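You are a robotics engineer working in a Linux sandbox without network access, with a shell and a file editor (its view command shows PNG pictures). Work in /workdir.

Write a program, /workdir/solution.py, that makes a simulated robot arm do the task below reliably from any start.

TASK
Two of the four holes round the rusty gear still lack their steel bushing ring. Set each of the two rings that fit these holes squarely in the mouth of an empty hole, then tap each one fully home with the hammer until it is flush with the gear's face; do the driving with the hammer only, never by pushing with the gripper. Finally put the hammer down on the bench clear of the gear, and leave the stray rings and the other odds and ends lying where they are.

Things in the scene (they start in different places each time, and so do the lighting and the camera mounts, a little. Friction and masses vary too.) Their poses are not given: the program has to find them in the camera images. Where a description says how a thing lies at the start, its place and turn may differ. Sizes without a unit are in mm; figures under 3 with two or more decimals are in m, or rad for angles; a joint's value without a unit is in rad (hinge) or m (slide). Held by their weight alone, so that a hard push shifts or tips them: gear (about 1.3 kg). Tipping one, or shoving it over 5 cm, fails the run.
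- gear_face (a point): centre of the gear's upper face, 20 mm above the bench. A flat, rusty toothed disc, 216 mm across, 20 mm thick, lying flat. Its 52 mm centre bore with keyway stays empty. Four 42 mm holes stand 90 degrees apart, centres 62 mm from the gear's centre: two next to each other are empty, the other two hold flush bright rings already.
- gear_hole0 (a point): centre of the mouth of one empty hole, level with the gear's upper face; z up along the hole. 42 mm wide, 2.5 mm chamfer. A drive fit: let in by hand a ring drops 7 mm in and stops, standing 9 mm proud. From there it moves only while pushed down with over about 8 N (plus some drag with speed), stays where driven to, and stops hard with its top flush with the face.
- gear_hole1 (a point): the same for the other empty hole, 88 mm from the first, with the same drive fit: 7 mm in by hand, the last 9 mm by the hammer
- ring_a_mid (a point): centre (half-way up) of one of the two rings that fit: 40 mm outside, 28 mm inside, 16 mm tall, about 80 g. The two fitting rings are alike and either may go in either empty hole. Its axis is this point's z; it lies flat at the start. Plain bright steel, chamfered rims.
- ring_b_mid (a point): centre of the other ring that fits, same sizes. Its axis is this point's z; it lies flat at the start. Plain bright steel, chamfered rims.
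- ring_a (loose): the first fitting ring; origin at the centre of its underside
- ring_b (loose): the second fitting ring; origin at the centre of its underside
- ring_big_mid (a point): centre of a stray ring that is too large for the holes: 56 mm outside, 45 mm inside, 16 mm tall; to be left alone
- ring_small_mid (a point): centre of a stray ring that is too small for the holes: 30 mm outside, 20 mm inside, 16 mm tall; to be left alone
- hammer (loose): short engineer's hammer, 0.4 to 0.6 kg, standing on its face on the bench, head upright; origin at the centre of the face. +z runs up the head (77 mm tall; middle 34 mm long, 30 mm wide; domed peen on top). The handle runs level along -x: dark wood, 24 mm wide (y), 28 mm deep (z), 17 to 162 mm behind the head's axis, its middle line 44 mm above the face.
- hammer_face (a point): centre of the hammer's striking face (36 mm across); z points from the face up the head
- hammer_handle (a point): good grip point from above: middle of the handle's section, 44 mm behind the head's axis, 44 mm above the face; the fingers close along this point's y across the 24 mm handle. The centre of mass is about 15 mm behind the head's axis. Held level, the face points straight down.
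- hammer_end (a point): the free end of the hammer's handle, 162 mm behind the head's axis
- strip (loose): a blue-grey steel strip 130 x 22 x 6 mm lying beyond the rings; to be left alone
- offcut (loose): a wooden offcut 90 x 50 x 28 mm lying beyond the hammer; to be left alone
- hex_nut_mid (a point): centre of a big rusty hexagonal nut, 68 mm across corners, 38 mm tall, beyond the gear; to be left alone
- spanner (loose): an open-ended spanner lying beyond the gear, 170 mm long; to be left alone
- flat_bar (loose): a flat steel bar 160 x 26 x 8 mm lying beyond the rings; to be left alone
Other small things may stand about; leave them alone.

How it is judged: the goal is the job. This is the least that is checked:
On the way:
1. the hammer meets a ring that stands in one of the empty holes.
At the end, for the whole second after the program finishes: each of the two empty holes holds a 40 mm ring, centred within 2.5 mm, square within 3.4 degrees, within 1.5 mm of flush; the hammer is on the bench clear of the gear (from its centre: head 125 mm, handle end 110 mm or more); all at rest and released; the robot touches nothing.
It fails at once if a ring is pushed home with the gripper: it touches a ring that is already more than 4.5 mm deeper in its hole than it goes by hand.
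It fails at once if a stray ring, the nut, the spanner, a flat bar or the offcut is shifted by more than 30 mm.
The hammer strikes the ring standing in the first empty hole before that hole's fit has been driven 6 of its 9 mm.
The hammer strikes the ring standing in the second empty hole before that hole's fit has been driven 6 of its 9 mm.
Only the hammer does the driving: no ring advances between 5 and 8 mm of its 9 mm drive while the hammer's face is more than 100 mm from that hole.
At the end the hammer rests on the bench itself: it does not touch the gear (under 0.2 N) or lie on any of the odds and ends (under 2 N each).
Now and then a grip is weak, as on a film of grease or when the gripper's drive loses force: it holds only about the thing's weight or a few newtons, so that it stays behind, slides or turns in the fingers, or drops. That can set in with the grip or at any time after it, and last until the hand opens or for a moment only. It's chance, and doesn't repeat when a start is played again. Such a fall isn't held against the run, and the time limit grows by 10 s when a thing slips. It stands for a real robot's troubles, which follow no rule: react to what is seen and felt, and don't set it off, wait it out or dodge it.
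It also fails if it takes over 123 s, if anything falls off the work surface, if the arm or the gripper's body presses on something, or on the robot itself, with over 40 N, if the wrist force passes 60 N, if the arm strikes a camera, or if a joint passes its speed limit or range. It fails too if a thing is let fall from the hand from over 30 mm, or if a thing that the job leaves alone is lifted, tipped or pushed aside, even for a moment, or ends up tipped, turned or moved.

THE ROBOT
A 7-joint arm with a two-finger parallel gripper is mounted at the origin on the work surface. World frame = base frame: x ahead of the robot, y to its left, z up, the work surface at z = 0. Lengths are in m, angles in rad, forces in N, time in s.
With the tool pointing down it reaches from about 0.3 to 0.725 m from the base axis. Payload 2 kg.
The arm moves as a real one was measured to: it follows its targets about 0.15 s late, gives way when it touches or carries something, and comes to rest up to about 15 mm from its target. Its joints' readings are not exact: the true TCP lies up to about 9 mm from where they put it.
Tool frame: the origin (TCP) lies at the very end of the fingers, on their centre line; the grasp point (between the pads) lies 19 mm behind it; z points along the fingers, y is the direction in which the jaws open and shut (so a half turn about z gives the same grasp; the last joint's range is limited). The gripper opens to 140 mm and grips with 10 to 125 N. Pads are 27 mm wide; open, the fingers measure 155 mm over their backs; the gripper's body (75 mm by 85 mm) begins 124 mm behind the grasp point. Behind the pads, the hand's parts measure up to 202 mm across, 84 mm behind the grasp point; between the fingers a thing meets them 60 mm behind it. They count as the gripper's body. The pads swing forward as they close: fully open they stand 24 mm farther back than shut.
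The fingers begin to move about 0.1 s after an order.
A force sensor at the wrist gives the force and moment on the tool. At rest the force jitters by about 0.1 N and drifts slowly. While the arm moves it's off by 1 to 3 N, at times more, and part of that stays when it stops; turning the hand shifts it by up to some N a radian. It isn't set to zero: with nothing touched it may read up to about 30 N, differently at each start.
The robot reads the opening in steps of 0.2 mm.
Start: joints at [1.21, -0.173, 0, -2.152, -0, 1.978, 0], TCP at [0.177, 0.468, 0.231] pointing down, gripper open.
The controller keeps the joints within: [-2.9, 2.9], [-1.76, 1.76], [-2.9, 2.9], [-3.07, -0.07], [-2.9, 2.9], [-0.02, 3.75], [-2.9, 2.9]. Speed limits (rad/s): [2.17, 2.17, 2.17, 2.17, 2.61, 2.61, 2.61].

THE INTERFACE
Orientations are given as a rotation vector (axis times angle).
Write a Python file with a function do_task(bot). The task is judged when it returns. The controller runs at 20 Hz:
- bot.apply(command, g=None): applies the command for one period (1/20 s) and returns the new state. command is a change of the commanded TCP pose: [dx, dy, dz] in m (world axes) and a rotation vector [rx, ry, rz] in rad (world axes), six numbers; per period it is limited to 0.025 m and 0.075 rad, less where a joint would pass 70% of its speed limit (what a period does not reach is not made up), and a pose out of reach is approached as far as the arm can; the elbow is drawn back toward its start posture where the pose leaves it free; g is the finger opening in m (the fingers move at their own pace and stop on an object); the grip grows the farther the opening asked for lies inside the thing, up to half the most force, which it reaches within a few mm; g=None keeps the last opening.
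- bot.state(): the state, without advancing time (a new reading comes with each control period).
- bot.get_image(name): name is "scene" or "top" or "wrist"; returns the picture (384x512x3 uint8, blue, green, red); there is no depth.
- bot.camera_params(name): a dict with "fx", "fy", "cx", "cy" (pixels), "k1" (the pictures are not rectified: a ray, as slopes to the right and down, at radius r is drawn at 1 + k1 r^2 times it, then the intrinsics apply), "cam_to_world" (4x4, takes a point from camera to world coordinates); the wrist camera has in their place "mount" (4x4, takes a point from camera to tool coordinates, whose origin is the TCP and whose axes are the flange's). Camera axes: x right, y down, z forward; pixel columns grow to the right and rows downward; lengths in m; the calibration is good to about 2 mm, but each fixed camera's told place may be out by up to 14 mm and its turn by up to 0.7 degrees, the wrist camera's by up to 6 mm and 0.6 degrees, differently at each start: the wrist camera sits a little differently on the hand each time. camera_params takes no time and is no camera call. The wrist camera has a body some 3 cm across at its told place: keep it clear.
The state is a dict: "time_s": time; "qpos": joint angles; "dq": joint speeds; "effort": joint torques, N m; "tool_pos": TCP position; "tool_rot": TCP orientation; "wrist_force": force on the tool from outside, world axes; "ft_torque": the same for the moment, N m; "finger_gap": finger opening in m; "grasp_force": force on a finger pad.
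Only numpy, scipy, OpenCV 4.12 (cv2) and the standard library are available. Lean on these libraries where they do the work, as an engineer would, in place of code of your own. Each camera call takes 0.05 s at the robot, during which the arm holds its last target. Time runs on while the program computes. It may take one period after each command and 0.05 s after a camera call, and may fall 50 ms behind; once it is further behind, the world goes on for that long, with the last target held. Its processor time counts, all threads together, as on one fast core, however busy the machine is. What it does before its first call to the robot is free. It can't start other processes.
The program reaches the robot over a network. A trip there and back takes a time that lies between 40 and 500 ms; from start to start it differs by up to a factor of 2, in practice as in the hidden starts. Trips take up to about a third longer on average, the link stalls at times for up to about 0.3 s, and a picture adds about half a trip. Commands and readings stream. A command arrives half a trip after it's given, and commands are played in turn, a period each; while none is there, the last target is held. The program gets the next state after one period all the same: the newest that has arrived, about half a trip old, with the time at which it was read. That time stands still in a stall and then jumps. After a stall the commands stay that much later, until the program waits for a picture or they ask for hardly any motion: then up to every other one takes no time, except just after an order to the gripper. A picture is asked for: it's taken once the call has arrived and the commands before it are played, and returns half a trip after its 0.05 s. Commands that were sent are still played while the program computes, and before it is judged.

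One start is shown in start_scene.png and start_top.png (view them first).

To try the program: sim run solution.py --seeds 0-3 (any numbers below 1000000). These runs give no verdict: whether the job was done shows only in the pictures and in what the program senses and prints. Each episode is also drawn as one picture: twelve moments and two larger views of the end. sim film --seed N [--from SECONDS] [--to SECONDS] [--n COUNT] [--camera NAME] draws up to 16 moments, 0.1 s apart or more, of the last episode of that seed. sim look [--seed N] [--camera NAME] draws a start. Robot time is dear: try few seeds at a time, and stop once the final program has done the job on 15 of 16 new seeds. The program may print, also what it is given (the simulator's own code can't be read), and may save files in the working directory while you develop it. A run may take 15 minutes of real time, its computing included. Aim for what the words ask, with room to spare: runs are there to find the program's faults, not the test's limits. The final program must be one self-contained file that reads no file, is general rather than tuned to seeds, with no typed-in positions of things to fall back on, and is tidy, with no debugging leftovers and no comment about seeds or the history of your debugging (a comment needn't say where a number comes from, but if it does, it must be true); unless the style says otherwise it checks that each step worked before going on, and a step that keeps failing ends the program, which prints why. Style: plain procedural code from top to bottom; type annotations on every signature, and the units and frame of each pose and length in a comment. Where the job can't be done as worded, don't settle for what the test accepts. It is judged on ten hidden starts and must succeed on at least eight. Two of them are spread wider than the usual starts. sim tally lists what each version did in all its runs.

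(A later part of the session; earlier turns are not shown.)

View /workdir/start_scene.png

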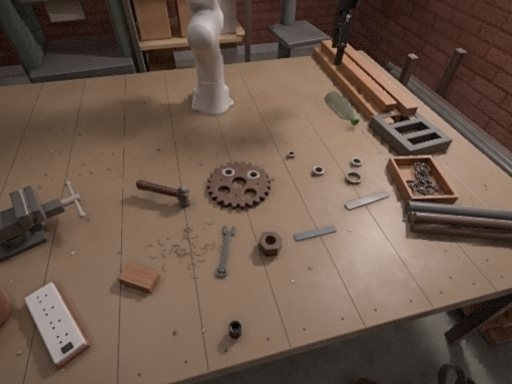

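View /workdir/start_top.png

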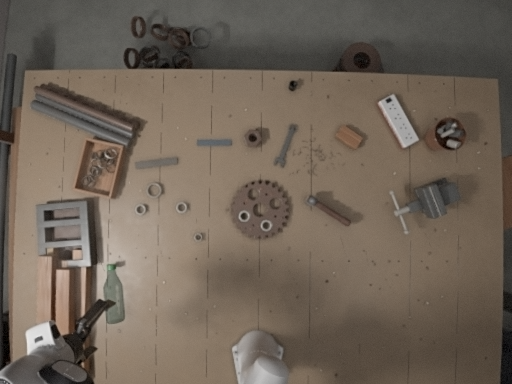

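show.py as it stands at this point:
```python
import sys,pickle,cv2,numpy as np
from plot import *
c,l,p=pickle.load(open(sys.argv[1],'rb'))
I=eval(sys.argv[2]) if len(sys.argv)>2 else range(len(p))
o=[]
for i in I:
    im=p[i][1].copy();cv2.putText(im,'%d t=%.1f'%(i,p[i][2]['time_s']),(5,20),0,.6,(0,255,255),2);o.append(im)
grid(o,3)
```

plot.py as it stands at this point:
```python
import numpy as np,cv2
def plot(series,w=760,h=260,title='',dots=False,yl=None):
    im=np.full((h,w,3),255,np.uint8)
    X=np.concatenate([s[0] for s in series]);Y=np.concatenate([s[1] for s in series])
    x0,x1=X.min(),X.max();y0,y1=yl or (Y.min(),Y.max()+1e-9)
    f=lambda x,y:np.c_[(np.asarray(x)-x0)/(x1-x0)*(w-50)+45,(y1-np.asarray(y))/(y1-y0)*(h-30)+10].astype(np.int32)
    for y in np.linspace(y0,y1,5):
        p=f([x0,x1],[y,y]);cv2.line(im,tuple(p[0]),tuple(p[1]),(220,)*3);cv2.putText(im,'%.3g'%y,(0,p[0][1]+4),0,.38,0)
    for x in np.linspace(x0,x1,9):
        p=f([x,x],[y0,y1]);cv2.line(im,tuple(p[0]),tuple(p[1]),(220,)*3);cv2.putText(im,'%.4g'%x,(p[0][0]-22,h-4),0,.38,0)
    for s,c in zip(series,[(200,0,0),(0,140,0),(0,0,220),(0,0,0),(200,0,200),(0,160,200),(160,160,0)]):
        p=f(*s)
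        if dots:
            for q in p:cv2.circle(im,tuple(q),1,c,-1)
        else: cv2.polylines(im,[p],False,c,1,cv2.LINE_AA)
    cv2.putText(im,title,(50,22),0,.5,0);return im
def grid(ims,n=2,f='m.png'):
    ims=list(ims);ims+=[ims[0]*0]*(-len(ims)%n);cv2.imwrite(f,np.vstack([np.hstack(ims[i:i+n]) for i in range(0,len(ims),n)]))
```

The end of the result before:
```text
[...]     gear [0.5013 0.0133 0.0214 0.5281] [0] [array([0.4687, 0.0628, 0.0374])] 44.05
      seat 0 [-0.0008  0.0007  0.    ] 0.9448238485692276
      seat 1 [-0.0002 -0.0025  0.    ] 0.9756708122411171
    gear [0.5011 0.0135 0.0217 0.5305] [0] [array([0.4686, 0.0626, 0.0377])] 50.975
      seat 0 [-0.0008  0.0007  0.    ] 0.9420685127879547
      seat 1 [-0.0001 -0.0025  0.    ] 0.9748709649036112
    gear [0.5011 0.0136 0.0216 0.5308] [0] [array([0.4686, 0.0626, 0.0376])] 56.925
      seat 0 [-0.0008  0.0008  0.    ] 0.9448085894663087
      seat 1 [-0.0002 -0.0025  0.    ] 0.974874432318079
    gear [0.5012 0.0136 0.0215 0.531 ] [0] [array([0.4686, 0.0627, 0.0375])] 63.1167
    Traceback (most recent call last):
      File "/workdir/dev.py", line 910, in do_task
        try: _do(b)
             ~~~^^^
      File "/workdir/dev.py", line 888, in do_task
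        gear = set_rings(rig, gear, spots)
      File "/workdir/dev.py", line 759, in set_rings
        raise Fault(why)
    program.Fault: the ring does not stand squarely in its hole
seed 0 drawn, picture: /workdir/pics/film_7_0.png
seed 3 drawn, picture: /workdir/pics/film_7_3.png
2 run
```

```bash
cd /workdir; wc -l all.py; python show.py d/r_68459.pkl "[9,10,11,12,13,14]"; cp m.png m2.png; cat > t5.py <<'E'
exec(open('all.py').read())
import pickle,time,sys
from plot import grid
np.set_printoptions(precision=2,suppress=True,linewidth=150)
c,l,p=pickle.load(open('d/r_87567.pkl','rb'));cam=c['wrist']
for i,x in enumerate(p):
    if x[0]=='wrist' and x[2]['finger_gap']>.139: print(i,calibrate_mount(cam,channels_of(x[1]))[:3,3]*1e3)
m=calibrate_mount(cam,(channels_of(p[0][1])+channels_of(p[2][1]))/2);o=[]
for i in (2,4,9,10):
    im=cv2.resize(p[i][1],None,fx=3,fy=3,interpolation=cv2.INTER_CUBIC)
    v=View(channels_of(p[i][1]),cam,m);pts=project(v,finger_edges().points)
    if i!=4:
      v=View(channels_of(p[i][1]),cam,tool_frame(p[i][2])@m);g=fit_gear(v,np.array([.5012,.0133,.0216,.53]))
      pts=np.vstack([pts,project(v,gear_edges().points@yawed(g[3]).T+g[:3])]+[project(v,ring_edges(hole_centre(g,h)+[0,0,.009],RING_SIZES[0]).points) for h in (0,1)])
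    for q in pts:cv2.circle(im,((q+.5)*3).astype(int),1,(0,255,0),-1)
    o.append(im[280:950,470:1250])
grid(o)
E
python t5.py
```

View /workdir/m.png

View /workdir/m2.png

```text
895 all.py
0 [ -69.16   15.25 -218.73]
2 [ -69.43   14.99 -218.85]
3 [ -69.7    14.84 -219.39]
5 [ -69.3    14.95 -218.61]
6 [ -69.46   14.86 -218.6 ]
7 [ -69.64   14.79 -219.14]
8 [ -69.76   14.89 -219.63]
10 [ -69.52   14.83 -218.82]
11 [ -69.36   15.07 -218.69]
12 [ -69.32   15.05 -218.63]
13 [ -69.27   15.   -218.69]
```

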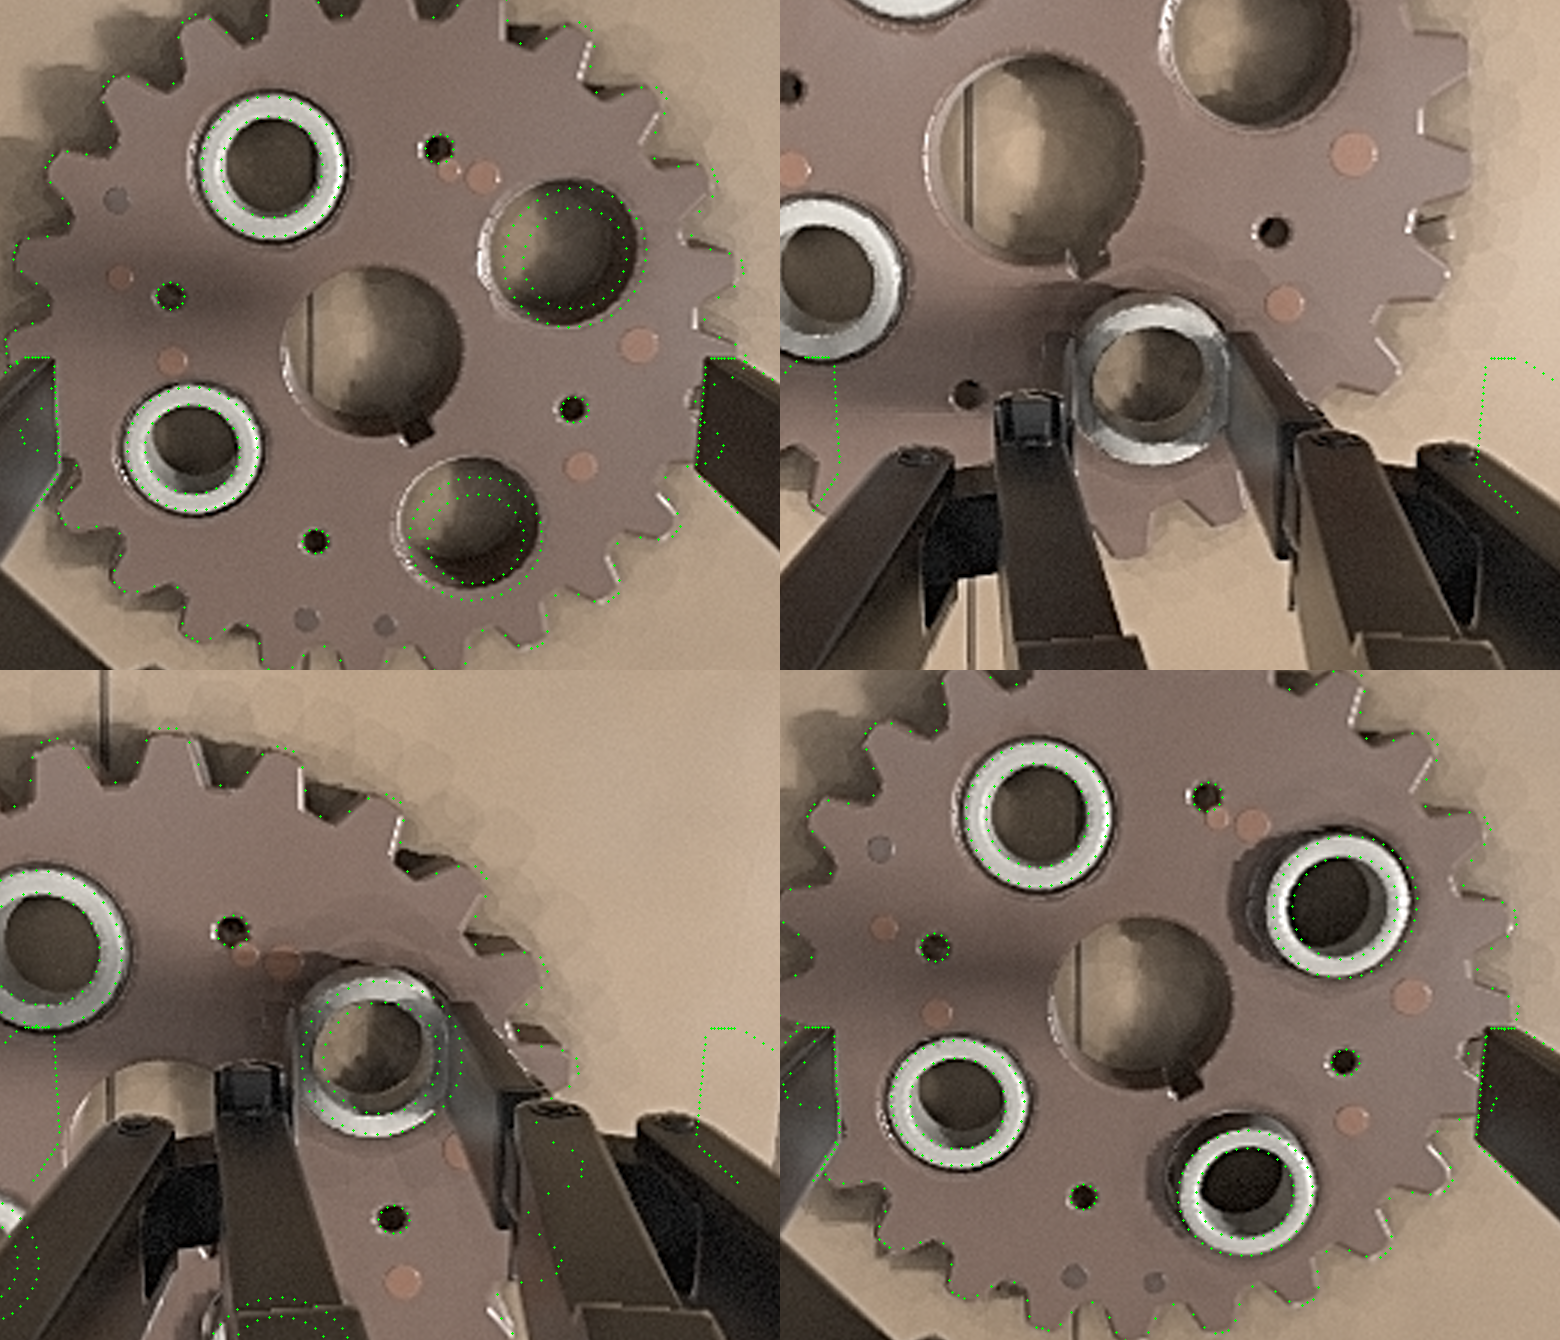

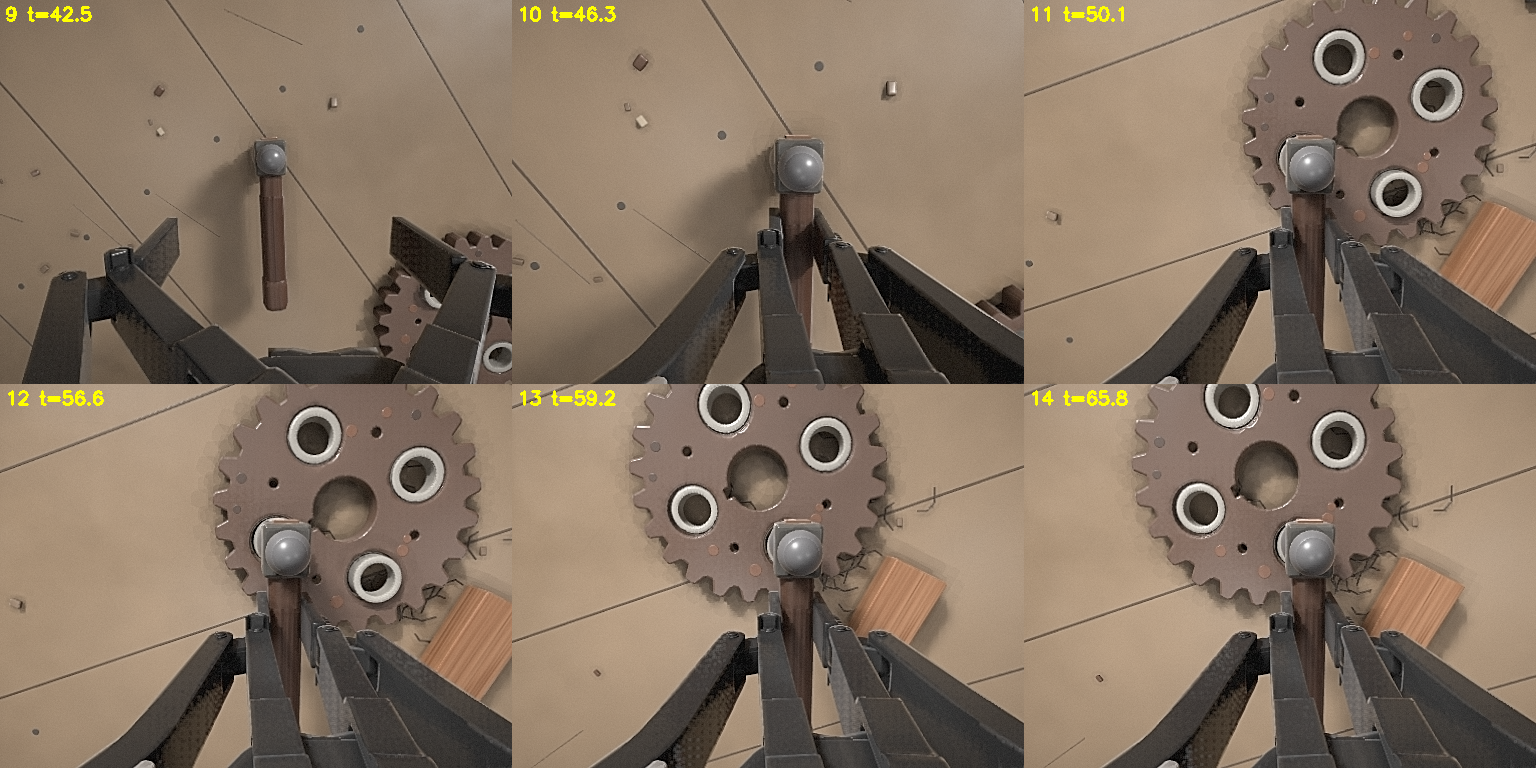

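```bash
cd /workdir; cat > t6.py <<'E'
exec(open('all.py').read())
import pickle
from plot import grid
np.set_printoptions(precision=2,suppress=True,linewidth=150)
o=[]
for f,i,B in (('97959',9,dict(handle=(264,110,278,200),gear=(400,165,412,200),shadow=(190,100,220,200),head=(264,235,284,250))),('68459',11,dict(handle=(275,200,295,230),gear=(225,85,260,125),head=(275,150,300,185))),('68459',9,dict(handle=(264,200,278,280),gear=(440,240,470,250),shadow=(235,180,250,250),head=(262,150,280,170)))):
    c,l,p=pickle.load(open(f'd/r_{f}.pkl','rb'));ch=channels_of(p[i][1])
    for k,(a,b,cc,d) in B.items():x=ch[b:d,a:cc].reshape(-1,3);print(f,k,x.mean(0),x.std(0))
    w=np.clip(np.minimum(ch[...,0],(ch[...,0]-ch[...,1])/2),0,.1)*(ch[...,2]<-.1)
    o+=[cv2.cvtColor(np.uint8(np.clip(x,0,255)),8) for x in (ch[...,0]*900+80,ch[...,1]*400+100,w*2500)]
grid(o,3)
E
python t6.py
```

View /workdir/m.png

```text
97959 handle [ 0.13 -0.02 -0.42] [0.02 0.06 0.2 ]
97959 gear [ 0.09  0.08 -0.1 ] [0.   0.01 0.04]
97959 shadow [-0.   -0.01 -0.23] [0.   0.01 0.03]
97959 head [ 0.04  0.25 -0.34] [0.01 0.04 0.3 ]
68459 handle [ 0.12 -0.09 -0.78] [0.01 0.03 0.19]
68459 gear [ 0.08  0.02 -0.28] [0.02 0.03 0.1 ]
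68459 head [ 0.04  0.29 -0.14] [0.01 0.02 0.29]
68459 handle [ 0.14 -0.1  -0.8 ] [0.02 0.09 0.25]
68459 gear [ 0.06 -0.03 -0.57] [0.04 0.14 0.37]
68459 shadow [ 0.    0.01 -0.29] [0.   0.01 0.1 ]
68459 head [ 0.05  0.28 -0.25] [0.01 0.02 0.27]
```

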